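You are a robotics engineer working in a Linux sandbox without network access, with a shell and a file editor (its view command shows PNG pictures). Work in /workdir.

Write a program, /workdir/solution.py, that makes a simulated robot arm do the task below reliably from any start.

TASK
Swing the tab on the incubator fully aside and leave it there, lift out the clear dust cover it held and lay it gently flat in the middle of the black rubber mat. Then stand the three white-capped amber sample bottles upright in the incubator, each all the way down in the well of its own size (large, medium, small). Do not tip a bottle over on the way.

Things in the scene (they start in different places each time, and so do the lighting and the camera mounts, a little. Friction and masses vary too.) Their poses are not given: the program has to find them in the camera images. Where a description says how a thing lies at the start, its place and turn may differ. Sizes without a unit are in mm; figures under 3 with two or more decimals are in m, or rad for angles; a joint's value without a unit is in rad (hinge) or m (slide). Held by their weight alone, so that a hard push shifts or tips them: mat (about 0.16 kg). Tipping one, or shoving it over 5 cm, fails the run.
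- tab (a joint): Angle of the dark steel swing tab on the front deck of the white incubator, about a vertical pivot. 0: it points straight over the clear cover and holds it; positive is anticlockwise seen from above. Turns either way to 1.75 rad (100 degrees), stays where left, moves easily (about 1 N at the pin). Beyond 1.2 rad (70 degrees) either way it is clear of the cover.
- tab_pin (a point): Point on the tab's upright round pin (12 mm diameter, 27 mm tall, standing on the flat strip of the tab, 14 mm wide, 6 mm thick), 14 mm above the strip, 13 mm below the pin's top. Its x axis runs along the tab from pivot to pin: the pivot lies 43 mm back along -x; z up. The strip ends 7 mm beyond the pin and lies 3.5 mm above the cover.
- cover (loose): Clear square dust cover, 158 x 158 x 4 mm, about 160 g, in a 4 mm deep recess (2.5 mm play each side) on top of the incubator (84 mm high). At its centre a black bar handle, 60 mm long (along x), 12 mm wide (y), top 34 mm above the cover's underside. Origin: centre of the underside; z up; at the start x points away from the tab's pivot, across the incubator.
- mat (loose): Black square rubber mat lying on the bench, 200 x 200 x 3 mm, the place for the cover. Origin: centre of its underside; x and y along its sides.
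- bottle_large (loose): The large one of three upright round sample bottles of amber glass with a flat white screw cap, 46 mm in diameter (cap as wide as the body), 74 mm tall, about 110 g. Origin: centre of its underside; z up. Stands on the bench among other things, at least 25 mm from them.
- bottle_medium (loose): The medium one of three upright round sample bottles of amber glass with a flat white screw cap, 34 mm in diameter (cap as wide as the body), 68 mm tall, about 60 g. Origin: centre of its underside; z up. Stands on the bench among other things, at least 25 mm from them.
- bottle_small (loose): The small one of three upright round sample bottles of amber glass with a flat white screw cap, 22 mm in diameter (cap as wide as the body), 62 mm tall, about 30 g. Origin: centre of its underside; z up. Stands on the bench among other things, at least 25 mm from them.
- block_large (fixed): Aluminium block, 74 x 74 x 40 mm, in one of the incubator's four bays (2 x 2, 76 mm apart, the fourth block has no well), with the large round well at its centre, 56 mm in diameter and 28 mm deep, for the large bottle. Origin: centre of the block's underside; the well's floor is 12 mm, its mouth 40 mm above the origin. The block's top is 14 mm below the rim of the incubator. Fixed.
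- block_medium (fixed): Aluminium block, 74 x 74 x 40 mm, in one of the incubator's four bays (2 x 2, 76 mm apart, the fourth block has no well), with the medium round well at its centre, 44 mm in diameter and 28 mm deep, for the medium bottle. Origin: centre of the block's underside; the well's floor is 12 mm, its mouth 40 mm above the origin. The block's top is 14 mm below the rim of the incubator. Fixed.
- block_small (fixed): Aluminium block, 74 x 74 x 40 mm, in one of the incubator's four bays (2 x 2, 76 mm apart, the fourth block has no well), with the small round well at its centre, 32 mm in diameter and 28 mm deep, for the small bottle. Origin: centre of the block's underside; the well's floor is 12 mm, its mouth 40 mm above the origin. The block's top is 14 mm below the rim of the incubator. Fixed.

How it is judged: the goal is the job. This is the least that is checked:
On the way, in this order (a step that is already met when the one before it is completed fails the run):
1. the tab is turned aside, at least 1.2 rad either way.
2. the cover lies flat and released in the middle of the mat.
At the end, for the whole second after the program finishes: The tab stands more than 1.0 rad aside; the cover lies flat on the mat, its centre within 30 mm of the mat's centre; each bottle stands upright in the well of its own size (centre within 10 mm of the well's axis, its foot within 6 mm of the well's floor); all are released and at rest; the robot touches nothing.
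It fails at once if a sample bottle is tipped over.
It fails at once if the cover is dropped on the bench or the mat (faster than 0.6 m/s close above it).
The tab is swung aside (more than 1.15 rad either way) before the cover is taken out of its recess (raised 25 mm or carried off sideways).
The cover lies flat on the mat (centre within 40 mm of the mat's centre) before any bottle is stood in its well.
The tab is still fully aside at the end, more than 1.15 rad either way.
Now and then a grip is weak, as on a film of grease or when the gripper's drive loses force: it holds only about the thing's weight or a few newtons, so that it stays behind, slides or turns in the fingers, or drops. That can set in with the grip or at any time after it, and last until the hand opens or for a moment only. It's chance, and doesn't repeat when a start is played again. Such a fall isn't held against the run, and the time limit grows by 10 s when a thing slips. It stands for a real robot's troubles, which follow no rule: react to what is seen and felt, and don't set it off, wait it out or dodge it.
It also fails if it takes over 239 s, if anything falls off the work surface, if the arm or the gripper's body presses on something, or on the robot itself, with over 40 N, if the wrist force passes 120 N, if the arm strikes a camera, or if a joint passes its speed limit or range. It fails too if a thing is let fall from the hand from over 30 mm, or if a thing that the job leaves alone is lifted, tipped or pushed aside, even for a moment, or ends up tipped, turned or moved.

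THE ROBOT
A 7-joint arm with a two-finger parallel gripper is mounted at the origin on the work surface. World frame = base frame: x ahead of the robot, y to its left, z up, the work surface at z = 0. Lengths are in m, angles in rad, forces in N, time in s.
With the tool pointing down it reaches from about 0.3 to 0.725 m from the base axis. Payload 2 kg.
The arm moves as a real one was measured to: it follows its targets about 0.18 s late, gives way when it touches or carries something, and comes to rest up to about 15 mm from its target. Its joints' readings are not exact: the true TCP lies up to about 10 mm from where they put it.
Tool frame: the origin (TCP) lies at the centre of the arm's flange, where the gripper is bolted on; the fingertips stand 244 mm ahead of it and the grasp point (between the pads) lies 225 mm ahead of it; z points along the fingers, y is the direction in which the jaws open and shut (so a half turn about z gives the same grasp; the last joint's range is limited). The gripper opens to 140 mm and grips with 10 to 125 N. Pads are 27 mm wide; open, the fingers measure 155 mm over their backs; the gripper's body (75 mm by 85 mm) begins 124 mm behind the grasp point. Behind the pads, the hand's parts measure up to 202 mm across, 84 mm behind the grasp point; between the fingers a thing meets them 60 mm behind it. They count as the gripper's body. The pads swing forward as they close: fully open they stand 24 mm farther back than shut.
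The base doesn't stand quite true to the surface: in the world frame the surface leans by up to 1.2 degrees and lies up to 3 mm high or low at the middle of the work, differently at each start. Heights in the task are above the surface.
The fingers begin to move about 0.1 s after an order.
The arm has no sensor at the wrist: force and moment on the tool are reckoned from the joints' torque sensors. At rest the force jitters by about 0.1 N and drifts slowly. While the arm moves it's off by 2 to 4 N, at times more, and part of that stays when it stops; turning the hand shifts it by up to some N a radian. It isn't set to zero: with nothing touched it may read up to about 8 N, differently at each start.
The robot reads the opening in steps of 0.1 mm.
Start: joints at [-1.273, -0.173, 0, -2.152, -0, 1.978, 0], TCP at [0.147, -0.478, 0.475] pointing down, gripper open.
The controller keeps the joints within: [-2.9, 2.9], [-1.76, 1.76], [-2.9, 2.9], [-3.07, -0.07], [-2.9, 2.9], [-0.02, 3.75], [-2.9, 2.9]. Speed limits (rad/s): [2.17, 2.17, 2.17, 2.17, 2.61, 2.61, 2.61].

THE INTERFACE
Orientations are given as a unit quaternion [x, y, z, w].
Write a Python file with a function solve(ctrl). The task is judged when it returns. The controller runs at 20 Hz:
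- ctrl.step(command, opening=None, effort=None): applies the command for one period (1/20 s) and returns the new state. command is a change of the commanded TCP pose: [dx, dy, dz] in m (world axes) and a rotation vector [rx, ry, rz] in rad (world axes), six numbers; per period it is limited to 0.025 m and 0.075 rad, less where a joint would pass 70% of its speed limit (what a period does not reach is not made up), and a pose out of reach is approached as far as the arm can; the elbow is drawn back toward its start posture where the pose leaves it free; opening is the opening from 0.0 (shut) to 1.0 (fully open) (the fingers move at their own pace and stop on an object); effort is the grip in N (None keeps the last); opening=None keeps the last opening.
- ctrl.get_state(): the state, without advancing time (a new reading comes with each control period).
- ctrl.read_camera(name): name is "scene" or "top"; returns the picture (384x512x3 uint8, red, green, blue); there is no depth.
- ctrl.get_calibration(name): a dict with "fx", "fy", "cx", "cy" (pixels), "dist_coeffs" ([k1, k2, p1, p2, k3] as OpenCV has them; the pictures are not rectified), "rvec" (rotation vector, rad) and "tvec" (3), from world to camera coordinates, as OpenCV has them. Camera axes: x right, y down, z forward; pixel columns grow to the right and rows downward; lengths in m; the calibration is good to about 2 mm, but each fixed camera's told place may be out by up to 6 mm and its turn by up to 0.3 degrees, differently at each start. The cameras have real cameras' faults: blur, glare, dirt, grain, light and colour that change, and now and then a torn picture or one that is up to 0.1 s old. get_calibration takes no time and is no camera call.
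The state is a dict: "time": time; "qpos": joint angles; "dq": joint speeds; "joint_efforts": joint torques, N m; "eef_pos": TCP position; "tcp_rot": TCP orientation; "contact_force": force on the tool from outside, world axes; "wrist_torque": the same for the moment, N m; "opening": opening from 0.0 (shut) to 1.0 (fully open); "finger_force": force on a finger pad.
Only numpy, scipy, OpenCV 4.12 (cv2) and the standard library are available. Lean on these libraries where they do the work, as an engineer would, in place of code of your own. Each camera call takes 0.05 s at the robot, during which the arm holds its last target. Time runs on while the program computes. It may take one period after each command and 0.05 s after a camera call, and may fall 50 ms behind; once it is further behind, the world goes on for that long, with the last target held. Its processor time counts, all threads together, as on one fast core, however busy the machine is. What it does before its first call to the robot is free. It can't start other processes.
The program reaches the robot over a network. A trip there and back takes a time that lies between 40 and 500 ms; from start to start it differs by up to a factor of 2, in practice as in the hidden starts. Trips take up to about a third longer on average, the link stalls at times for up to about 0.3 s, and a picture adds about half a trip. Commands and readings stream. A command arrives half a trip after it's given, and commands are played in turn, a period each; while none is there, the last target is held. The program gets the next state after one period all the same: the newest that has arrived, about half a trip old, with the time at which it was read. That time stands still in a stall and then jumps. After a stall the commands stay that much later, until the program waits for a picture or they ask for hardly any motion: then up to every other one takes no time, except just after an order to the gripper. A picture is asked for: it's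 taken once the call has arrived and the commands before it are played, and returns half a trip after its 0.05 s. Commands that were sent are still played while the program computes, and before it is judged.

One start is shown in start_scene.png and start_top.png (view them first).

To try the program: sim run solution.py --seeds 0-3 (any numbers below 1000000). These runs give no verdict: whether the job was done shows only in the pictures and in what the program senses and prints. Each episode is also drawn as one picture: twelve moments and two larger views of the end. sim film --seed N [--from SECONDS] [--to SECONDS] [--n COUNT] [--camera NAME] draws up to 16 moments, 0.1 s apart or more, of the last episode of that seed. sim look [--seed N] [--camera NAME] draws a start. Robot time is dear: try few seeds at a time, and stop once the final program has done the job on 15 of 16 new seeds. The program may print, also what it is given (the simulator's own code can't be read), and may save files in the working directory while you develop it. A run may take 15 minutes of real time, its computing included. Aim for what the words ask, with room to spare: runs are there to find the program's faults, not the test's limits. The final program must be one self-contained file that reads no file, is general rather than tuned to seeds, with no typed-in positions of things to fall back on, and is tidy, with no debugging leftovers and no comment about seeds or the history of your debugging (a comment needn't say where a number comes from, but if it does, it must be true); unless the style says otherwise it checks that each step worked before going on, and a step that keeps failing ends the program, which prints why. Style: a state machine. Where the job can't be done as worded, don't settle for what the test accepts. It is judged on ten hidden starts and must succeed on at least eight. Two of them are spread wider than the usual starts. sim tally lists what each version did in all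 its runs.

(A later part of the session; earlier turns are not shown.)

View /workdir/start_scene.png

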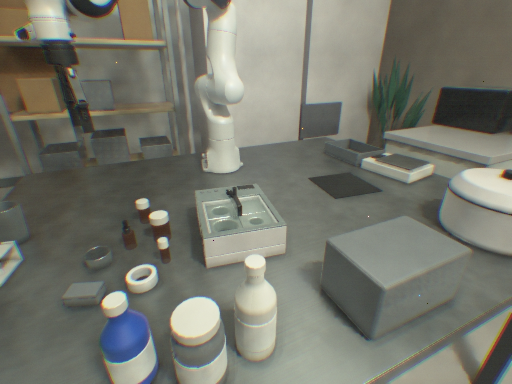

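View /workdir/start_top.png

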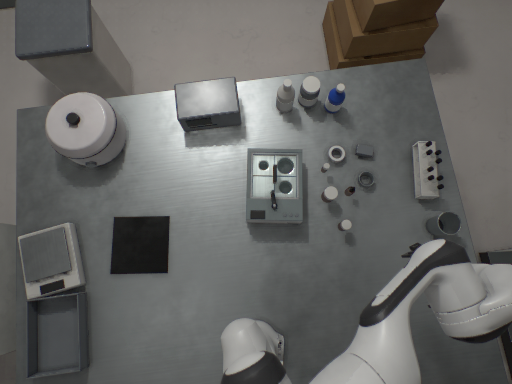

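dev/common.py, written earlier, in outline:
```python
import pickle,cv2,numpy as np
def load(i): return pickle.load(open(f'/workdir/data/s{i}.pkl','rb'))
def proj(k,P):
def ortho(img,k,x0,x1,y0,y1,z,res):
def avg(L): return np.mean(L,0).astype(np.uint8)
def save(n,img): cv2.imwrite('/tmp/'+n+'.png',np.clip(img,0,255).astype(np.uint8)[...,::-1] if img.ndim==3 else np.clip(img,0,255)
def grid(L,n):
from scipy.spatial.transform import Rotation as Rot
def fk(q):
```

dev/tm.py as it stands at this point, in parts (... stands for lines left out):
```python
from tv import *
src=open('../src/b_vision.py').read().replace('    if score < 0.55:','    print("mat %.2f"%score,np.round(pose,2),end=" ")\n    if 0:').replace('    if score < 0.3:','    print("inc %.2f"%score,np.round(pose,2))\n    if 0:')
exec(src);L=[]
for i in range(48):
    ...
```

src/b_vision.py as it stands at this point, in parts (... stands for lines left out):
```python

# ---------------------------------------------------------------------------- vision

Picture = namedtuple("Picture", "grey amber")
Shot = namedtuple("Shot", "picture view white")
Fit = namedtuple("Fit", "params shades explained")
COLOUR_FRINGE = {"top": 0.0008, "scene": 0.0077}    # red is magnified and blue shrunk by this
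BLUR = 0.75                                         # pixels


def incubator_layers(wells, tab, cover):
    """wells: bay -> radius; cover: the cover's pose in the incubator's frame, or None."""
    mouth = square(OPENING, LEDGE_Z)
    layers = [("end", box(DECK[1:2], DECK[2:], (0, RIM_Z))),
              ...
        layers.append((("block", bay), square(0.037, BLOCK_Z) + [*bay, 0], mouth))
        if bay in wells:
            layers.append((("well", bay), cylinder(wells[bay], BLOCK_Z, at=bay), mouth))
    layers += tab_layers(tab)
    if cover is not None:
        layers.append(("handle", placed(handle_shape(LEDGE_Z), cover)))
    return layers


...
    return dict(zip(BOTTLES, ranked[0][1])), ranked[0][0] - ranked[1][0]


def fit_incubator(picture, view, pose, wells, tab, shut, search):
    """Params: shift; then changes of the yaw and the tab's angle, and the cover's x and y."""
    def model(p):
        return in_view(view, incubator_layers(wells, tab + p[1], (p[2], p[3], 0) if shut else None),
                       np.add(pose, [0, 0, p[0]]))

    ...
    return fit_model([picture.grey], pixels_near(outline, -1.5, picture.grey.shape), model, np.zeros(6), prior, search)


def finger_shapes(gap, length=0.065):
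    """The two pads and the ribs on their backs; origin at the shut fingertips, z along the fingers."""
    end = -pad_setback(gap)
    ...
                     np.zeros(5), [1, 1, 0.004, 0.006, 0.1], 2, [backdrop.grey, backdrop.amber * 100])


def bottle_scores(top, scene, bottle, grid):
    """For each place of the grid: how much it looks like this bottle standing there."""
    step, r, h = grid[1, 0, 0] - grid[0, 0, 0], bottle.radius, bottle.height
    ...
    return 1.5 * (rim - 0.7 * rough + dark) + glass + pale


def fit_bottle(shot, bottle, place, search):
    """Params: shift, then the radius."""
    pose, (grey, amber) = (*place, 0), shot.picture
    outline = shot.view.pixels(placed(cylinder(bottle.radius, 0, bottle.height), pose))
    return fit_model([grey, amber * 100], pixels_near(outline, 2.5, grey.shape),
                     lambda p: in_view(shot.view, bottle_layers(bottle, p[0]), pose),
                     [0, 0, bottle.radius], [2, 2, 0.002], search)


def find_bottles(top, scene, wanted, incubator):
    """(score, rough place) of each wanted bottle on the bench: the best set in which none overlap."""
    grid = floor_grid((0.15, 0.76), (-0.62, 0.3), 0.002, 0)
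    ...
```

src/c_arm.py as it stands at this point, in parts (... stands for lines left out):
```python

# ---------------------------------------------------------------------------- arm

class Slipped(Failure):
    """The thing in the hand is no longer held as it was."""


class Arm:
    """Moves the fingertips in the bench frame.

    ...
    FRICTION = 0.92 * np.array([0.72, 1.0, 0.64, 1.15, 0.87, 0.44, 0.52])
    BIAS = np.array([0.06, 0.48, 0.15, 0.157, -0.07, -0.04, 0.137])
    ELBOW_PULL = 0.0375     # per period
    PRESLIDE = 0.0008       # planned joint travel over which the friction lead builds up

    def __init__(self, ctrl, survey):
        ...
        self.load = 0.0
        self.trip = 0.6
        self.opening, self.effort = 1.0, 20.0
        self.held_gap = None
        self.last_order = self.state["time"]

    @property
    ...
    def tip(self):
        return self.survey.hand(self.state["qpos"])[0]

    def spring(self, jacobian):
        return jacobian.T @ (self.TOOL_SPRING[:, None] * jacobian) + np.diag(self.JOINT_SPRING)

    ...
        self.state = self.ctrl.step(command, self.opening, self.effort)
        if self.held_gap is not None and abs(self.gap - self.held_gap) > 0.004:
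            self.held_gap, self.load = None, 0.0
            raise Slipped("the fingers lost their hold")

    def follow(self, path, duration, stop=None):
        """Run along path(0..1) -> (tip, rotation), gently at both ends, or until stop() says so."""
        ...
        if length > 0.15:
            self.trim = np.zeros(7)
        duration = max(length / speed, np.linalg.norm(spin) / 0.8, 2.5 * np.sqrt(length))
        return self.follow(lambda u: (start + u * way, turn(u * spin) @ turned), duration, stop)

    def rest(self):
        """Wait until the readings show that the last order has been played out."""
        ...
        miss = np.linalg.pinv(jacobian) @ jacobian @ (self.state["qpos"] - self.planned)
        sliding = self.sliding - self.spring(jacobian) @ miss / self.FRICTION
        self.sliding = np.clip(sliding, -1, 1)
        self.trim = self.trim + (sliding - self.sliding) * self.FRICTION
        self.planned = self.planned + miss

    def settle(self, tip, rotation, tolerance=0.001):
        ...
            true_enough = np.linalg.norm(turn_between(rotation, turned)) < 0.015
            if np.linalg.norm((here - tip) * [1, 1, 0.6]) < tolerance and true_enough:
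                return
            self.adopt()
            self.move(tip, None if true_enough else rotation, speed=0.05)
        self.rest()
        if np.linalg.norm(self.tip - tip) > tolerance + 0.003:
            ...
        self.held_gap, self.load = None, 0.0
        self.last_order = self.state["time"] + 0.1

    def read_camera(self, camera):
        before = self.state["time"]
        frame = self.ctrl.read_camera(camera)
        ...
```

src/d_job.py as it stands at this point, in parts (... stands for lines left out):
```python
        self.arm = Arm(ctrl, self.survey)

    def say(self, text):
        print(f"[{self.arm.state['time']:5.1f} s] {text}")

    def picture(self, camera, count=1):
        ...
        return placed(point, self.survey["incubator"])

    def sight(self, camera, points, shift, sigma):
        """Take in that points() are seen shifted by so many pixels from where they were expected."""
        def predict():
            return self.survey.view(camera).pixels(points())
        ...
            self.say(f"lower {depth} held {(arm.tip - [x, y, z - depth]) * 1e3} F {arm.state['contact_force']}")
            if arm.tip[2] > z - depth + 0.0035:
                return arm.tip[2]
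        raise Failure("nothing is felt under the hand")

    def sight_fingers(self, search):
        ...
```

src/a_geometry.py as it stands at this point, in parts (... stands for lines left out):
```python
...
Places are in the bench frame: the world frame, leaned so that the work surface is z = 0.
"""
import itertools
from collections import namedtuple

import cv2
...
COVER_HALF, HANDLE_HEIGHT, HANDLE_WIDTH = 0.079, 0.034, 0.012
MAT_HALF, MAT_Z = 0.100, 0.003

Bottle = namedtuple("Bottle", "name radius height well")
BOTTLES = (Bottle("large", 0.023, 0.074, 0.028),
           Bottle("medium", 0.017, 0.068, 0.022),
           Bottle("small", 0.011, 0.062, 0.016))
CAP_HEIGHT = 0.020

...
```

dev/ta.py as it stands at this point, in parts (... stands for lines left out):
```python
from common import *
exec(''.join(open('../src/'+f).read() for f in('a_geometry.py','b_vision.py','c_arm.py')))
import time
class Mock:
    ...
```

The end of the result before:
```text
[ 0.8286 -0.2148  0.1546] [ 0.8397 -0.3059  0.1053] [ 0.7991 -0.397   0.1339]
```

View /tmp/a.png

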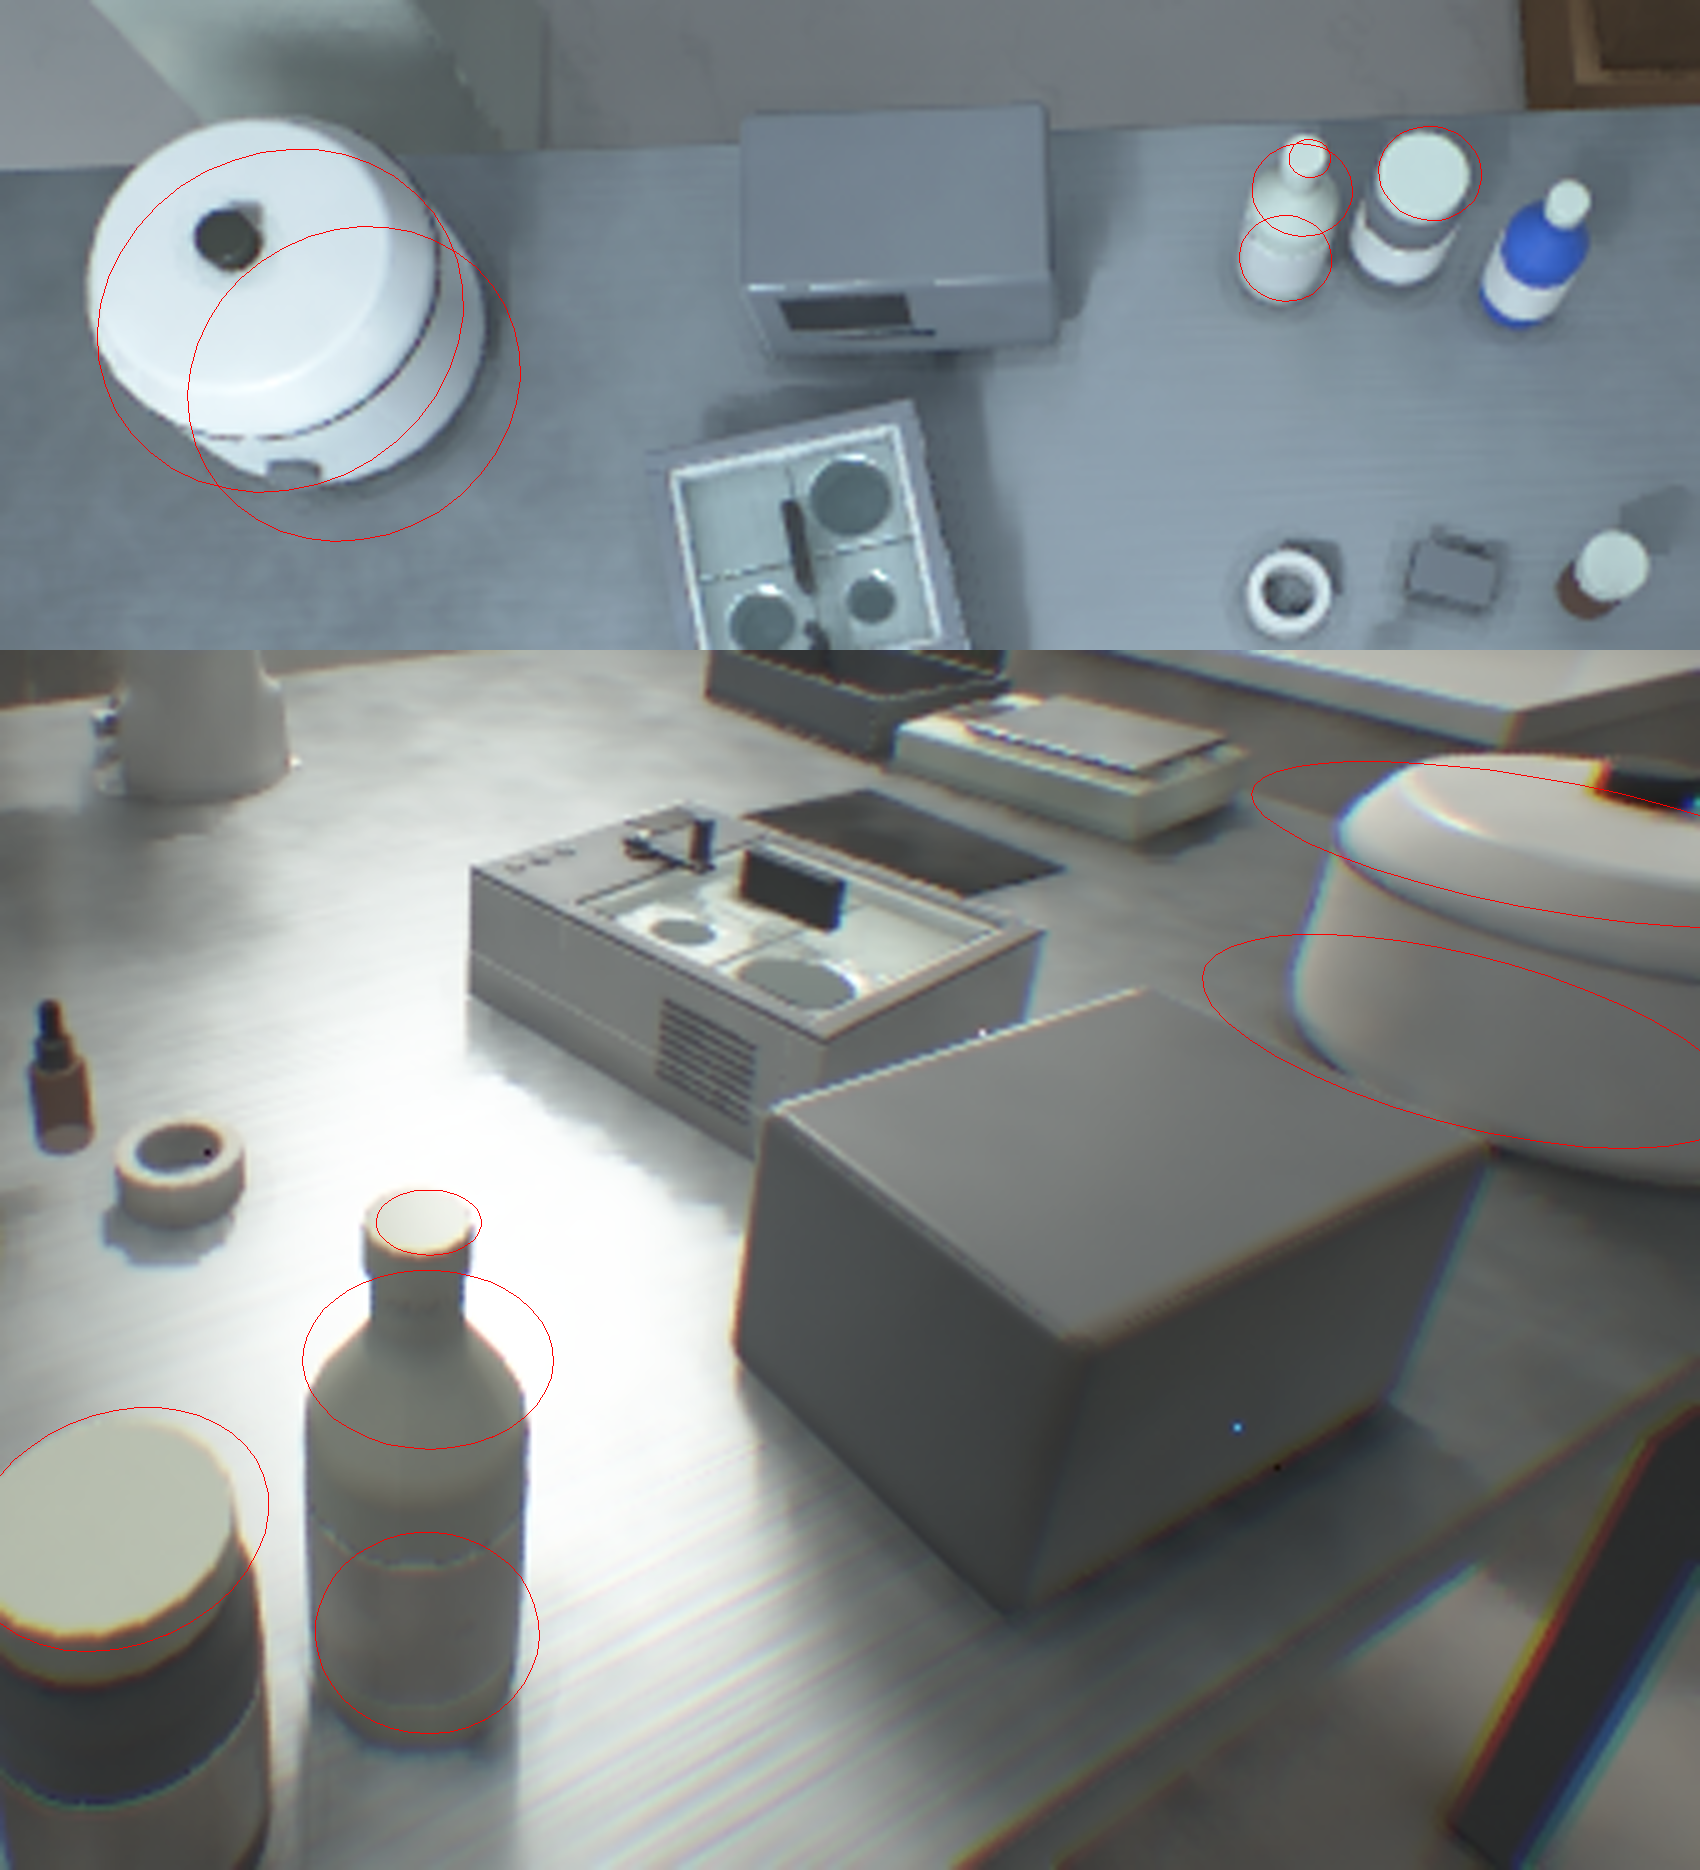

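```bash
cd /workdir/src; python3 - <<'E'
s=open('b_vision.py').read()
s=s.replace('''Picture = namedtuple("Picture", "grey amber")
Shot = namedtuple("Shot", "picture view white")
''','''Picture = namedtuple("Picture", "grey amber")
Shot = namedtuple("Shot", "picture view white")     # white: the brightness of the incubator's ledge
''')
i=s.index("def finger_shapes");j=s.index("def bottle_scores")
s=s[:i]+'''def tab_darkness(shot, pose, angles):
    """How much darker than its surroundings the place of the tab's strip is, at each angle."""
    def level(sideways):
        strip = box(np.linspace(0.014, 0.036, 6), sideways, [STRIP_Z])
        return shot.view.sample(np.log(shot.picture.grey + 20),
                                placed([placed(strip, (PIVOT_X, 0, a)) for a in angles], pose)).mean(1)

    return np.minimum(level([-0.012]), level([0.012])) - level([-0.003, 0, 0.003])


def fit_cover_on_mat(shot, mat, cover):
    """Params: shift; then the changes of the cover's x, y and yaw."""
    def model(p):
        parts = [("cover", square(COVER_HALF, MAT_Z + 0.004)), ("handle", handle_shape(MAT_Z))]
        return in_view(shot.view, [("mat", square(MAT_HALF, MAT_Z))], mat) + in_view(shot.view, parts, cover + p)

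    grey = shot.picture.grey
    pixels = pixels_near(shot.view.pixels(placed(square(MAT_HALF, MAT_Z), mat)), 2, grey.shape)
    return fit_model([grey], pixels, model, np.zeros(5), [1, 1, 0.01, 0.01, 0.1])


def find_cover(top, scene, pivot):
    """(pose, height of the underside) of the cover wherever it lies, from its black handle."""
    step = 0.003
    grid = floor_grid((-0.048, 0.049), (-0.021, 0.022), step, 0)
    bar = (np.abs(grid[..., 0]) < 0.031) & (np.abs(grid[..., 1]) < 0.008)
    template = local_contrast(cv2.GaussianBlur(np.where(bar, 30, 90).astype(np.float32), (0, 0), 0.8))
    contrast = local_contrast(top.picture.grey)
    cv2.circle(contrast, top.view.pixels(pivot).astype(int), 9, 0, -1)
    _, *seen, yaw = match_turned(contrast, top.view, template, grid[0, 0, :2], step, RIM_Z,
                                 np.arange(-np.pi / 2, np.pi / 2, 0.1))
    ray, best = np.r_[seen, RIM_Z] - top.view.place, (-np.inf,)
    for z in np.arange(0, RIM_Z + 0.012, 0.003):
        pose = np.r_[(top.view.place + ray * (z + 0.019 - top.view.place[2]) / ray[2])[:2], yaw]
        outline = scene.view.pixels(placed(handle_shape(z), pose))
        pixels = pixels_near(outline, 3, scene.picture.grey.shape)
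        level, inside = np.log(scene.picture.grey[pixels[:, 1], pixels[:, 0]] + 20), outside(outline, pixels) < 0
        if inside.any() and not inside.all():
            best = max(best, (level[~inside].mean() - level[inside].mean(), z, pose), key=lambda b: b[0])
    if best[0] < 0.12:
        raise Failure("the cover is not to be seen")
    return best[2], best[1]


def finger_shapes(gap, length=0.065, bleed=0.0):
    """The two pads and the ribs on their backs; origin at the shut fingertips, z along the fingers.
    Light bleeds over their black edges, so that they look thinner by about a millimetre all round."""
    end = -pad_setback(gap)
    pads = [box((-PAD_HALF, PAD_HALF), side * (gap / 2 + np.array([0, PAD_THICKNESS])), (end - length, end))
            for side in (-1, 1)]
    ribs = [box((-0.007, 0.007), side * (gap / 2 + np.array([0, 0.013])), (end - 0.065, end - 0.035))
            for side in (-1, 1)]
    return [shape - bleed * np.sign(shape - shape.mean(0)) for shape in pads + ribs]


def fit_fingers(picture, backdrop, view, tip, rotation, gap, search):
    """Params: shift, then the bleed. The backdrop is an earlier picture without the hand there."""
    def model(p):
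        return [("finger", view.pixels(tip + s @ rotation.T)) for s in finger_shapes(gap, bleed=p[0])]

    ends = view.pixels(tip + np.vstack(finger_shapes(gap, 0.025)[:2]) @ rotation.T)
    return fit_model([picture.grey], pixels_near(ends, 4, picture.grey.shape), model,
                     [0, 0, 0.001], [5, 5, 0.0003], search, [backdrop.grey])


def fit_held_bottle(picture, backdrop, view, tip, rotation, bottle, foot):
    """Params: the fingers' shift; then how far the foot has moved along the tool's x and z, and the
    lean about the jaws' axis. foot is where the foot is thought to be, in the fingers' frame."""
    def outline(shape):
        return view.pixels(tip + shape @ rotation.T)

    def model(p):
        hang = turn([0, p[2], 0]) @ np.diag([1, -1, -1])
        glass = [(shade, outline(s @ hang.T + foot + [p[0], 0, p[1]])) for shade, s in parts]
        return fingers[:2] + glass + fingers[2:]

    parts = bottle_layers(bottle, bottle.radius - 0.001)
    shapes = finger_shapes(2 * bottle.radius, bleed=0.001)
    shapes.sort(key=lambda s: -np.linalg.norm(tip + rotation @ s.mean(0) - view.place))
    fingers = [("finger", outline(s)) for s in shapes]
    around = outline(cylinder(bottle.radius + 0.006, -0.026, bottle.height - 0.01) * [1, 1, -1] + foot)
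    pixels = pixels_near(around, 3, picture.grey.shape)
    starts = [(0, 0, 0), (0, 0.012, 0), (0, 0.02, 0), (0.009, 0, 0.25), (-0.009, 0, -0.25)]
    fits = [fit_model([picture.grey, picture.amber * 100], pixels, model, [0, 0, *start],
                      [1, 0.3, 0.004, 0.006, 0.1], 0, [backdrop.grey, backdrop.amber * 100]) for start in starts]
    return max(fits, key=lambda fit: fit.explained + 0.02 * (fit is fits[0]))


def cap_offset(shot, bottle, floor):
    """How far from the axis of the well with this floor the bottle's cap is seen, if it is there."""
    def model(p):
        parts = [("glass", cylinder(bottle.radius, BLOCK_Z - FLOOR_Z, bottle.height)), *bottle_layers(bottle)[2:3],
                 ("cap", cylinder(bottle.radius - 0.0015, bottle.height))]
        return [(shade, shot.view.pixels(floor + s + [*p, 0])) for shade, s in parts]

    grey = shot.picture.grey
    pixels = pixels_near(shot.view.pixels(floor + cylinder(bottle.radius, bottle.height)), 3, grey.shape)
    fit = fit_model([grey], pixels, model, np.zeros(4), [0.01, 0.01, 0.004, 0.004])
    core = shot.view.sample(grey, (floor + [*fit.params[2:], 0] + cylinder(bottle.radius - 0.006, bottle.height))[None])
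    seen = min(fit.shades["cap"][0], np.percentile(core, 20)) > 0.72 * shot.white
    return fit.params[2:] if seen else None


'''+s[j:]
i=s.index("def find_bottles")
s=s[:i]+'''def bottle_doubt(top, scene, bottle, foot):
    """What a closer look holds against this bottle standing there."""
    above, side = fit_bottle(top, bottle, foot, 1), fit_bottle(scene, bottle, foot, 3)
    faults = [3 * (0.85 - above.explained),
              3 * (0.88 - above.shades["cap"][0] / top.white),
              150 * (above.params[2] - bottle.radius - 0.002),
              150 * (abs(side.params[2] - bottle.radius + 0.001) - 0.0015),
              0.15 * (abs(side.params[0]) - 2)]
    return np.clip(faults, 0, 0.5).sum()


def find_bottles(top, scene, wanted, incubator):
    """(score, rough foot) of each wanted bottle: the best set in which none overlap."""
    grid = floor_grid((0.15, 0.76), (-0.62, 0.4), 0.002, 0)
    x, y, _ = np.moveaxis(placed(grid - [*incubator[:2], 0], (0, 0, -incubator[2])), 2, 0)
    grid[..., 2] = np.select([np.maximum(abs(x), abs(y)) < OPENING, (abs(y) < DECK[3]) & (DECK[0] < x) & (x < DECK[1])],
                             [BLOCK_Z, RIM_Z], 0)
    options = []
    for bottle in wanted:
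        scores, peaks = bottle_scores(top, scene, bottle, grid) - 0.3 * (grid[..., 2] > 0), []
        while len(peaks) < 6 and (len(peaks) < len(wanted) or scores.max() > max(peaks, key=lambda p: p[0])[0] - 0.5):
            best = np.unravel_index(scores.argmax(), scores.shape)
            peaks.append((scores[best] - bottle_doubt(top, scene, bottle, grid[best]), grid[best]))
            scores[np.linalg.norm(grid[..., :2] - grid[best][:2], axis=2) < 0.025] = -9
        options.append(peaks)

    def worth(chosen):
        overlaps = sum(np.linalg.norm(a[1] - b[1]) < 0.03 for a, b in itertools.combinations(chosen, 2))
        return sum(score for score, _ in chosen) - 9 * overlaps

    return dict(zip(wanted, max(itertools.product(*options), key=worth)))

'''
s=s.replace('''def fit_bottle(shot, bottle, place, search):
    """Params: shift, then the radius."""
    pose, (grey, amber) = (*place, 0), shot.picture
    outline = shot.view.pixels(placed(cylinder(bottle.radius, 0, bottle.height), pose))
    return fit_model([grey, amber * 100], pixels_near(outline, 2.5, grey.shape),
                     lambda p: in_view(shot.view, bottle_layers(bottle, p[0]), pose),
''','''def fit_bottle(shot, bottle, foot, search):
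    """Params: shift, then the radius."""
    grey, amber = shot.picture
    outline = shot.view.pixels(foot + cylinder(bottle.radius, 0, bottle.height))
    return fit_model([grey, amber * 100], pixels_near(outline, 2.5, grey.shape),
                     lambda p: [(shade, shot.view.pixels(foot + s)) for shade, s in bottle_layers(bottle, p[0])],
''')
open('b_vision.py','w').write(s)

s=open('c_arm.py').read()
s=s.replace('''class Slipped(Failure):
    """The thing in the hand is no longer held as it was."""


''','')
s=s.replace('''        self.held_gap = None
        self.last_order''','''        self.held_gap = None                        # the gap on the thing in the hand, if any
        self.idle_force = np.array(self.state["contact_force"], float)
        self.pressed = False
        self.last_order''')
s=s.replace('''    def spring(self''','''    @property
    def force(self):
        return self.state["contact_force"] - self.idle_force

    def spring(self''')
s=s.replace('''            raise Slipped("the fingers lost their hold")
''','''            raise Failure("the fingers lost their hold")
        force = np.linalg.norm(self.force)
        if force > self.FORCE_LIMIT and not self.pressed:
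            self.pressed = True
            raise Failure("the hand ran into something")
        self.pressed &= force > self.FORCE_LIMIT / 2
''')
s=s.replace("    PRESLIDE = 0.0008","    FORCE_LIMIT = 24.0\n    PRESLIDE = 0.0008")
s=s.replace('''        self.trim = self.trim + (sliding - self.sliding) * self.FRICTION
''','''        self.trim = np.clip(self.trim + (sliding - self.sliding) * self.FRICTION, -self.FRICTION, self.FRICTION)
''')
s=s.replace('''                return
            self.adopt()''','''                return
            if np.linalg.norm(here - tip) > 0.012:
                break
            self.adopt()''')
s=s.replace('''        return self.follow(lambda u: (start + u * way, turn(u * spin) @ turned), duration, stop)
''','''        nearest = min(np.hypot(*start[:2]), np.hypot(*tip[:2]))

        def path(u):
            point = start + u * way
            point[:2] *= max(1, min(nearest, 0.42) / np.hypot(*point[:2]))      # keep away from the base
            return point, turn(u * spin) @ turned

        return self.follow(path, duration, stop)
''')
i=s.index("    def read_camera")
s=s[:i]+'''    def grip(self, width, effort):
        """Close on a thing of this width, and from then on watch that it stays between the pads."""
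        self.set_gap(0, effort)
        self.rest()
        if not -0.004 < self.gap - width < 0.002:
            raise Failure(f"the fingers closed to {self.gap * 1000:.0f} mm, not {width * 1000:.0f} mm")
        self.held_gap = self.gap

    def release(self, gap):
        self.set_gap(gap)
        self.rest()
        if self.gap < gap - 0.004:
            raise Failure("the fingers do not open")

    def read_camera(self, camera, count):
        """Frames, one after another. How long they take tells how long the link's round trip is."""
        frames, times = [], []
        for _ in range(count):
            frames.append(self.ctrl.read_camera(camera))
            self.state = self.ctrl.get_state()
            times.append(self.state["time"])
        if count >= 3:
            self.trip = np.clip((np.diff(times).min() - PERIOD) / 1.5, 0.05, 0.7)
        return frames

'''
open('c_arm.py','w').write(s)
E
cat > d_job.py <<'E'

# ---------------------------------------------------------------------------- the job

class Job:
    """Each state is a method that does one step, checks it, and returns the next state."""

    CLEAR_Z = 0.145         # whatever hangs lowest travels at this height
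    GRIP_DEPTH = 0.025      # how far the pads reach down a bottle
    JAW_ROOM = 0.014        # how much wider than a bottle the jaws open
    TAB_ASIDE = 1.70
    TRIES = 3

    def __init__(self, ctrl):
        self.survey = Survey({name: ctrl.get_calibration(name) for name in ("top", "scene")})
        self.arm = Arm(ctrl, self.survey)
        self.park_at = np.r_[0.22, -0.42, 0.2]      # out of both cameras' way
        self.frames = 2
        self.backdrop = self.white = self.bays = None
        self.tab = 0.0
        self.cover = self.cover_z = None            # where the cover lies: pose, underside
        self.stand_z = {}                           # bottle -> height of what it stands on
        self.bottle = self.foot = self.hang = None  # what is in the hand, and how it hangs there
        self.done = set()                           # the steps that have been carried out

    def run(self):
        state, failures = self.look, Counter()
        while state is not None:
            try:
                state = state()
            except Failure as failure:
                step = state.__name__ + (f" ({self.bottle.name})" if "bottle" in state.__name__ else "")
                failures[step] += 1
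                self.say(f"{step} failed: {failure}")
                if failures[step] >= self.TRIES:
                    self.give_up(step)
                    return
                state = self.look if state == self.look else self.recover
        self.say("done: the tab is aside, the cover is on the mat and the bottles are in their wells")

    def give_up(self, step):
        try:
            if self.backdrop is not None:
                self.free_hand()
        except Failure as failure:
            self.say(f"the hand could not be freed: {failure}")
        self.say(f"giving up: {step} failed {self.TRIES} times")

    def say(self, text):
        print(f"[{self.arm.state['time']:5.1f} s] {text}")

    # ---- seeing

    def picture(self, camera, count):
        return develop(self.arm.read_camera(camera, count), camera, self.survey.calibrations[camera])

    def shot(self, camera, picture):
        return Shot(picture, self.survey.view(camera), self.white[camera])

    def sight(self, camera, points, shift, sigma):
        """Take in that points() are seen shifted by so many pixels from where they were expected."""
        def predict():
            return self.survey.view(camera).pixels(points())
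        return self.survey.observe(predict, predict() + shift, sigma)

    def sight_fingers(self, search):
        """Tie the joints' readings to the scene camera, at the place where the hand now is."""
        picture, q, survey = self.picture("scene", 1), self.arm.state["qpos"], self.survey
        fit = fit_fingers(picture, self.backdrop, survey.view("scene"), *survey.hand(q), self.arm.gap, search)
        self.say(f"DBG fingers {fit.params} {fit.explained:.2f}")
        return fit.explained > 0.45 and self.sight("scene", lambda: survey.hand(q)[0], fit.params[:2], [0.3, 0.5])

    def locate_bottles(self, top, scene, wanted):
        """Find the wanted bottles afresh, and return those that are seen standing."""
        survey, standing = self.survey, []
        found = find_bottles(self.shot("top", top), self.shot("scene", scene), wanted, survey["incubator"])
        for bottle, (score, foot) in found.items():
            self.say(f"DBG {bottle.name} {score:.2f} {foot}")
            if score < 0.4:
                continue
            standing.append(bottle)
            if bottle in self.stand_z and np.linalg.norm(survey[bottle.name] - foot[:2]) < 0.005:
                continue
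            self.stand_z[bottle] = foot[2]
            survey.add(bottle.name, foot[:2], 0.01)
            for camera, picture, z in (("top", top, bottle.height), ("scene", scene, 0.045)):
                fit = fit_bottle(self.shot(camera, picture), bottle, self.foot_of(bottle), 2)
                self.sight(camera, lambda: self.foot_of(bottle) + [0, 0, z], fit.params[:2],
                           0.35 if fit.explained > 0.85 else 1.0)
        return standing

    # ---- places

    def on_incubator(self, *point):
        return placed(point, self.survey["incubator"])

    def foot_of(self, bottle):
        return np.r_[self.survey[bottle.name], self.stand_z[bottle]]

    def pin_pose(self, angle, z=STRIP_Z + 0.009):
        return (self.on_incubator(PIVOT_X + TAB_LENGTH * np.cos(angle), TAB_LENGTH * np.sin(angle), z),
                pointing_down(self.survey["incubator"][2] + angle))

    def facing_camera(self, place):
        """Jaws along the scene camera's line of sight: what they leave uncentred is then in plain view."""
        line = self.survey.view("scene").place - place
        return pointing_down(np.arctan2(line[1], line[0]) + np.pi / 2)

    def roomiest_yaw(self, bottle):
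        """The turn of the hand that keeps the open fingers clear of the bottle's tall neighbours."""
        incubator, foot = self.survey["incubator"], self.foot_of(bottle)
        fingers = np.vstack(finger_shapes(2 * bottle.radius + self.JAW_ROOM))

        def room(yaw):
            points = placed(fingers, (*foot[:2], yaw))[:, :2]
            gaps = [np.linalg.norm(points - self.survey[other.name], axis=1).min() - other.radius
                    for other in self.stand_z if other != bottle]
            if foot[2] == 0:
                gaps.append(outside(placed(box(DECK[:2], DECK[2:], [0]), incubator)[:, :2], points).min())
            return min([0.015] + gaps) - 0.003 * abs(yaw)

        return max(np.arange(-1.5, 1.6, 0.25), key=room)

    # ---- moving

    def rise(self, height):
        here = self.survey.hand(self.arm.planned)[0]
        if here[2] < height - 0.002:
            self.arm.move([*here[:2], height], speed=0.08)

    def travel(self, tip, rotation, hang=0.0, gap=None):
        """Up, across and down. hang is how far a load reaches below the fingertips."""
        height = self.CLEAR_Z + hang
        self.rise(height)
        if gap is not None:
            self.arm.set_gap(gap)
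        self.arm.move([*tip[:2], max(height, tip[2])], rotation, speed=0.18 if hang else 0.28)
        if tip[2] < height:
            self.arm.move(tip, rotation, speed=0.1)

    def lower_until_stopped(self, z):
        """Go down past height z, where contact is expected. Return the height that holds the hand up."""
        arm = self.arm
        x, y, _ = self.survey.hand(arm.planned)[0]
        unloaded = arm.force[2]
        for goal in z - np.arange(0.007, 0.025, 0.005):
            arm.move([x, y, goal], speed=0.03, stop=lambda: arm.force[2] > unloaded + 6)
            arm.rest()
            stopped = arm.tip[2]
            if stopped > self.survey.hand(arm.planned)[0][2] + 0.0035:
                return stopped
        raise Failure("nothing is felt under the hand")

    def let_go(self, gap):
        """Stop pressing, then open the fingers."""
        self.arm.move([*self.survey.hand(self.arm.planned)[0][:2], self.arm.tip[2] - 0.0015])
        self.arm.release(gap)
        self.foot = self.hang = None

    def free_hand(self):
        """Put back whatever is still held, and raise the hand."""
        arm = self.arm
        arm.move(arm.tip)
        arm.rest()
        if arm.held_gap is not None and self.hang is not None:
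            if self.foot is None:
                tip, rotation = np.r_[self.cover[:2], self.cover_z + self.hang], pointing_down(self.cover[2])
            else:
                rotation = pointing_down(self.roomiest_yaw(self.bottle))
                tip = self.foot_of(self.bottle) - rotation @ self.foot
            if np.linalg.norm(arm.tip - tip) > 0.015:
                self.travel(tip + [0, 0, 0.03], rotation, self.hang)
                arm.settle(tip + [0, 0, 0.03], rotation, 0.002)
            self.lower_until_stopped(tip[2])
            self.let_go(arm.gap + self.JAW_ROOM)
        elif arm.opening == 0 and arm.gap > 0.005:
            arm.release(arm.gap + self.JAW_ROOM)
        self.foot = self.hang = None
        self.rise(self.CLEAR_Z)

    # ---- states

    def look(self):
        """Find the mat, the incubator with its wells and tab, and the bottles."""
        survey = self.survey
        top, scene = self.picture("top", 3), self.picture("scene", 3)
        view = survey.view("top")
        mat, pose, wells, self.tab = find_mat(top, view), find_incubator(top, view), {}, 0.0
        for search in (1, 0):
            fit = fit_incubator(top, view, pose, wells, self.tab, search)
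            survey.add("incubator", pose + [0, 0, fit.params[2]], [0.02, 0.02, 0.1])
            self.sight("top", lambda: placed(square(0.07, RIM_Z), survey["incubator"]), fit.params[:2], 0.3)
            pose, view, self.tab = survey["incubator"], survey.view("top"), self.tab + fit.params[3]
            self.bays, margin = find_wells(top, view, pose)
            wells = {bay: bottle.well for bottle, bay in self.bays.items()}
        if fit.explained < 0.5 or margin < 0.02:
            raise Failure("the incubator's wells can't be made out")
        side = fit_incubator(scene, survey.view("scene"), pose, wells, self.tab, 9)
        if side.explained < 0.35 or not self.sight("scene", lambda: self.on_incubator(0, 0, RIM_Z), side.params[:2], 0.3):
            raise Failure("the cameras disagree about the incubator")
        survey.add("mat", mat, [0.02, 0.02, 0.02])
        self.sight("top", lambda: placed([0, 0, MAT_Z], survey["mat"]), 0, 0.5)
        self.white = {"top": fit.shades["ledge"][0], "scene": side.shades["ledge"][0]}
        self.backdrop = scene
        self.locate_bottles(top, scene, BOTTLES)
        self.say(f"DBG trip {self.arm.trip} inc {pose} tab {self.tab}")
        return self.measure_hand

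    def measure_hand(self):
        """Show the shut fingertips to the scene camera, then feel the cover's height with them."""
        arm, survey = self.arm, self.survey
        down, view = pointing_down(survey["incubator"][2]), survey.view("scene")
        spots = [self.on_incubator(x, y, self.CLEAR_Z) for x in (-0.05, 0, 0.05) for y in (-0.08, -0.04, 0, 0.04)]
        around = box((-0.015, 0, 0.015), (-0.015, 0, 0.015), (-0.015, 0, 0.015))[None]
        spots.sort(key=lambda s: -np.percentile(view.sample(self.backdrop.grey, s + around), 10))
        for spot in spots[:3]:
            self.travel(spot, down, gap=0)
            arm.settle(spot, down, 0.004)
            if self.sight_fingers(8):
                break
        else:
            raise Failure("the fingers are not to be seen")
        self.travel(self.on_incubator(0, -0.042, RIM_Z + 0.02), down)
        self.lower_until_stopped(RIM_Z)
        q, corners = arm.state["qpos"], square(1, 0) * [PAD_HALF, PAD_THICKNESS, 0]
        self.say(f"DBG touch {arm.tip[2] - RIM_Z:.4f}")
        if not survey.observe(lambda: survey.hand(q)[0][2] + (corners @ survey.hand(q)[1][2]).min(), RIM_Z, 0.0005):
            raise Failure("the cover is not felt at its height")
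        self.cover, self.cover_z = survey["incubator"], LEDGE_Z
        self.done.add("measure")
        return self.swing_tab

    def swing_tab(self):
        """Take the pin lightly and lead it round its pivot."""
        arm, start = self.arm, self.tab
        end = -self.TAB_ASIDE if start < -0.6 else self.TAB_ASIDE
        above = self.pin_pose(start, PIN_Z + 0.01)
        self.travel(*above, gap=0.04)
        arm.settle(*above, 0.0025)
        arm.move(*self.pin_pose(start), speed=0.05)
        arm.rest()
        arm.grip(PIN_WIDTH, 10)
        arm.follow(lambda u: self.pin_pose(start + u * (end - start)), 1 + 1.2 * abs(end - start))
        arm.rest()
        pin = placed(arm.tip - self.on_incubator(PIVOT_X, 0, 0), (0, 0, -self.survey["incubator"][2]))
        self.tab = np.arctan2(pin[1], pin[0])
        self.say(f"DBG tab {self.tab:.2f} {pin}")
        arm.release(0.035)
        if abs(self.tab) < 1.5:
            raise Failure("the tab stopped short")
        self.done.add("tab")
        self.say("the tab is aside")
        return self.inspect if "cover" in self.done else self.lift_cover

    def lift_cover(self):
        arm, down = self.arm, pointing_down(self.cover[2])
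        above = np.r_[self.cover[:2], self.cover_z + HANDLE_HEIGHT + 0.012]
        self.travel(above, down, gap=0.045)
        arm.settle(above, down, 0.002)
        arm.move([*above[:2], self.cover_z + 0.011], down, speed=0.05)
        arm.rest()
        arm.grip(HANDLE_WIDTH, 40)
        self.hang, arm.load = arm.tip[2] - self.cover_z, 1.6
        arm.move([*above[:2], self.cover_z + self.hang + 0.012], down, speed=0.03)
        return self.lay_cover

    def lay_cover(self):
        arm, mat = self.arm, self.survey["mat"]
        yaw = self.cover[2] + (mat[2] - self.cover[2] + np.pi / 4) % (np.pi / 2) - np.pi / 4
        above, down = np.r_[mat[:2], MAT_Z + self.hang + 0.035], pointing_down(yaw)
        self.travel(above, down, self.hang)
        self.cover, self.cover_z = np.r_[mat[:2], yaw], MAT_Z
        arm.settle(above, down, 0.003)
        z = self.lower_until_stopped(MAT_Z + self.hang)
        self.say(f"DBG mat {z - MAT_Z - self.hang:.4f}")
        self.let_go(0.04)
        self.done.add("cover")
        return self.inspect if "probe" in self.done else self.probe_well

    def probe_well(self):
        """Feel for the large well's wall on four sides: midway between them lies its axis."""
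        arm, survey, bottle = self.arm, self.survey, BOTTLES[0]

        def centre(z=BLOCK_Z - 0.012):
            return self.on_incubator(*self.bays[bottle], z)

        down = self.facing_camera(centre())
        self.travel(centre(BLOCK_Z + 0.012), down, gap=0)
        arm.settle(centre(BLOCK_Z + 0.012), down, 0.003)
        arm.move(centre(), down, speed=0.04)
        for axis, along, across in ((down[:, 1], PAD_THICKNESS, PAD_HALF), (down[:, 0], PAD_HALF, PAD_THICKNESS)):
            play, touches = np.sqrt(bottle.well ** 2 - across ** 2) - along, []
            for side in (-1, 1):
                arm.move(centre() + side * (play + 0.008) * axis, down, speed=0.05)
                arm.rest()
                touches.append(arm.state["qpos"])
            span = (survey.hand(touches[1])[0] - survey.hand(touches[0])[0]) @ axis

            def off_centre():
                return (np.mean([survey.hand(q)[0] for q in touches], axis=0) - centre()) @ axis

            self.say(f"DBG probe span {(span - 2 * play) * 1e3:.1f} off {off_centre() * 1e3:.1f} z {(arm.tip - centre())[2] * 1e3:.1f}")
            if abs(span - 2 * play) > 0.005 or not survey.observe(off_centre, 0, 0.0004, gate=6):
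                raise Failure("the well's wall is not felt where it should be")
            arm.move(centre(), down, speed=0.05)
        self.done.add("probe")
        return self.inspect

    def inspect(self):
        """Get out of the way, see how things stand, and choose the next step."""
        arm, survey = self.arm, self.survey
        self.travel(self.park_at, pointing_down(-0.6))
        arm.rest()
        top, scene = self.picture("top", self.frames), self.picture("scene", self.frames)
        above, side, self.backdrop = self.shot("top", top), self.shot("scene", scene), scene
        if "measure" not in self.done:
            return self.measure_hand

        angles = np.r_[self.tab, np.arange(-1.75, 1.76, 0.05)]
        darkness = tab_darkness(above, survey["incubator"], angles)
        self.say(f"DBG tab {darkness[0]:.2f} best {darkness.max():.2f} at {angles[darkness.argmax()]:.2f}")
        if darkness.max() > max(2 * darkness[0], 0.08):
            self.tab = angles[darkness.argmax()]
        if abs(self.tab) < 1.4:
            return self.swing_tab

        if not self.cover_is_on_mat(above):
            self.cover, self.cover_z = find_cover(above, side, self.on_incubator(PIVOT_X, 0, STRIP_Z))
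            if np.linalg.norm(np.r_[self.cover[:2], self.cover_z] - self.on_incubator(0, 0, LEDGE_Z)) < 0.012:
                self.cover, self.cover_z = survey["incubator"], LEDGE_Z
            self.say(f"DBG cover at {self.cover} {self.cover_z}")
            return self.lift_cover
        if "probe" not in self.done:
            return self.probe_well

        offsets = {b: cap_offset(above, b, self.on_incubator(*self.bays[b], FLOOR_Z)) for b in BOTTLES}
        self.say(f"DBG caps { {b.name: o if o is None else o * 1e3 for b, o in offsets.items()} }")
        wanted = [b for b, offset in offsets.items() if offset is None or np.linalg.norm(offset) > 0.009]
        if not wanted:
            return None
        standing = self.locate_bottles(top, scene, wanted)
        if not standing:
            raise Failure(f"the {wanted[0].name} bottle is neither in its well nor seen standing")
        self.bottle = max(standing, key=lambda b: np.linalg.norm(self.on_incubator(*self.bays[b], 0) - side.view.place))
        return self.pick_bottle

    def cover_is_on_mat(self, shot):
        mat = self.survey["mat"]
        fit = fit_cover_on_mat(shot, mat, self.cover if self.cover_z == MAT_Z else mat)
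        shades = {name: shade[0] for name, shade in fit.shades.items()}
        self.say(f"DBG cover {fit.params} {fit.explained:.2f} { {k: int(v) for k, v in shades.items()} }")
        return np.hypot(*fit.params[2:4]) < 0.015 and shades["cover"] > shades["handle"] + 8

    def pick_bottle(self):
        arm, bottle = self.arm, self.bottle
        down = pointing_down(self.roomiest_yaw(bottle))
        above = self.foot_of(bottle) + [0, 0, bottle.height + 0.02]
        self.travel(above, down, gap=2 * bottle.radius + self.JAW_ROOM)
        arm.settle(above, down, 0.004)
        self.sight_fingers(4)
        above = self.foot_of(bottle) + [0, 0, bottle.height + 0.006]
        arm.move(above, down)
        arm.settle(above, down, 0.0012)
        grip = self.foot_of(bottle) + [0, 0, bottle.height - self.GRIP_DEPTH - pad_setback(2 * bottle.radius)]
        unloaded = arm.force[2]
        arm.move(grip, down, speed=0.04, stop=lambda: arm.force[2] > unloaded + 6)
        arm.rest()
        if arm.tip[2] > grip[2] + 0.005:
            raise Failure("the fingers came down on something")
        arm.grip(2 * bottle.radius, 30)
        tip, rotation = self.survey.hand(arm.state["qpos"])
        self.foot = (self.foot_of(bottle) - tip) @ rotation * [1, 0, 1]
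        self.hang, arm.load = self.foot[2], bottle.weight
        return self.seat_bottle

    def sight_held_bottle(self):
        """Measure how the bottle sits between the pads. Return its lean about the jaws' axis."""
        picture, q, survey = self.picture("scene", 1), self.arm.state["qpos"], self.survey
        fit = fit_held_bottle(picture, self.backdrop, survey.view("scene"), *survey.hand(q), self.bottle, self.foot)
        sideways, slid, lean = fit.params[2:]
        self.say(f"DBG held {fit.params * [1, 1, 1e3, 1e3, 1]} {fit.explained:.2f}")
        if fit.explained < 0.45:
            return 0.0
        self.foot = self.foot + [sideways, 0, slid * (abs(slid) > 0.004)]
        self.hang = self.foot[2]
        return lean * (abs(lean) > 0.12)

    def seat_bottle(self):
        arm, bottle = self.arm, self.bottle
        rotation = self.facing_camera(self.on_incubator(*self.bays[bottle], 0))

        def tip_for(foot_z, aside=0.0):
            return self.on_incubator(*self.bays[bottle], foot_z) - rotation @ (self.foot + aside)

        self.travel(tip_for(RIM_Z + 0.016), rotation, self.hang)
        arm.settle(tip_for(RIM_Z + 0.016), rotation, 0.003)
        rotation = rotation @ turn([0, -self.sight_held_bottle(), 0])
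        for aside in 0.004 * np.array([(0, 0, 0), (1, 0, 0), (-1, 0, 0), (0, 1, 0), (0, -1, 0)]):
            arm.move(tip_for(BLOCK_Z + 0.008, aside), rotation, speed=0.04)
            arm.settle(tip_for(BLOCK_Z + 0.008, aside), rotation, 0.0012)
            arm.move(tip_for(BLOCK_Z - 0.011, aside), rotation, speed=0.03)
            arm.rest()
            self.say(f"DBG mouth {(arm.tip - tip_for(BLOCK_Z - 0.011, aside)) * 1e3}")
            if arm.tip[2] < tip_for(BLOCK_Z - 0.007)[2]:
                break
        else:
            raise Failure("the bottle does not enter its well")
        z = self.lower_until_stopped(tip_for(FLOOR_Z)[2])
        self.say(f"DBG seat {(z - tip_for(FLOOR_Z)[2]) * 1e3:.1f}")
        if z > tip_for(FLOOR_Z + 0.012)[2]:
            raise Failure("the bottle stops above the well's floor")
        self.let_go(2 * bottle.radius + self.JAW_ROOM)
        del self.stand_z[bottle]
        self.say(f"the {bottle.name} bottle stands on its well's floor")
        return self.inspect

    def recover(self):
        self.free_hand()
        self.frames = 3
        return self.inspect


def solve(ctrl):
    Job(ctrl).run()
E
python3 - <<'E'
s=open('/workdir/src/a_geometry.py').read()
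s=s.replace("import namedtuple","import Counter, namedtuple").replace('"name radius height well"','"name radius height weight well"').replace("0.074, 0.028","0.074, 1.1, 0.028").replace("0.068, 0.022","0.068, 0.6, 0.022").replace("0.062, 0.016","0.062, 0.3, 0.016")
open('/workdir/src/a_geometry.py','w').write(s)
s=open('/workdir/src/b_vision.py').read()
s=s.replace("wells, tab, shut, search","wells, tab, search").replace("(p[2], p[3], 0) if shut else None","(p[2], p[3], 0)").replace('''frame, or None."""''','''frame."""''').replace('''    layers += tab_layers(tab)
    if cover is not None:
        layers.append(("handle", placed(handle_shape(LEDGE_Z), cover)))
    return layers''','''    return layers + tab_layers(tab) + [("handle", placed(handle_shape(LEDGE_Z), cover))]''')
open('/workdir/src/b_vision.py','w').write(s)
E
cd ../dev; cat > tl.py <<'E'
from common import *
import sys,io,contextlib,multiprocessing as mp,time
exec(''.join(open('../src/'+f).read() for f in('a_geometry.py','b_vision.py','c_arm.py','d_job.py')));cv2.setNumThreads(1)
class Still:
    def __init__(s,d): s.d=d;s.n=0;s.t=0
    def get_calibration(s,n): return s.d[n+'_cal']
    def get_state(s): return dict(time=s.t,qpos=np.array([-1.273,-0.173,0,-2.152,0,1.978,0]),contact_force=np.zeros(3),opening=1)
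    def read_camera(s,n): s.n+=1;s.t+=.5;return s.d[n][s.n%3]
def one(i):
    d=load(i);j=Job(Still(d));o=io.StringIO();t=time.process_time()
    with contextlib.redirect_stdout(o): j.look()
    t=time.process_time()-t
    T,C=(j.shot(c,develop(d[c][:2],c,d[c+'_cal'])) for c in('top','scene'));A=np.r_[j.tab,np.arange(-1.75,1.76,.05)];D=tab_darkness(T,j.survey['incubator'],A)
    try: c,z=find_cover(T,C,j.on_incubator(PIVOT_X,0,STRIP_Z));cs='%s z %.0f'%(((c-j.survey['incubator'])*1e3).round(),z*1e3)
    except Failure: cs='NOCOVER'
    j.cover_z=0
    with contextlib.redirect_stdout(io.StringIO()): on=j.cover_is_on_mat(T)
    L=o.getvalue().split('\n')
    return '%2d %.1fs '%(i,t)+' '.join(l.split('DBG ')[1].split(' ',1)[1] for l in L[:3])+' tab %.2f/%.2f d %.2f/%.2f '%(j.tab,A[D.argmax()],D[0],D.max())+cs+' '+str(on)+str([round(float(j.roomiest_yaw(b)),2) for b in j.stand_z])
if __name__=='__main__':
  np.set_printoptions(precision=3)
  with mp.Pool(4) as P: print('\n'.join(P.map(one,range(int(sys.argv[1]),int(sys.argv[2])))))
E
OMP_NUM_THREADS=1 python3 tl.py 0 48
```

```text
multiprocessing.pool.RemoteTraceback: 
"""
Traceback (most recent call last):
  File "/workdir/dev/tl.py", line 14, in one
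    try: c,z=find_cover(T,C,j.on_incubator(PIVOT_X,0,STRIP_Z));cs='%s z %.0f'%(((c-j.survey['incubator'])*1e3).round(),z*1e3)
             ~~~~~~~~~~^^^^^^^^^^^^^^^^^^^^^^^^^^^^^^^^^^^^^^^
  File "<string>", line 439, in find_cover
  File "<string>", line 221, in pixels_near
ValueError: negative dimensions are not allowed
"""

The above exception was the direct cause of the following exception:

Traceback (most recent call last):
  File "/workdir/dev/tl.py", line 22, in <module>
    with mp.Pool(4) as P: print('\n'.join(P.map(one,range(int(sys.argv[1]),int(sys.argv[2])))))
                                          ~~~~~^^^^^^^^^^^^^^^^^^^^^^^^^^^^^^^^^^^^^^^^^^^^^^
ValueError: negative dimensions are not allowed
```

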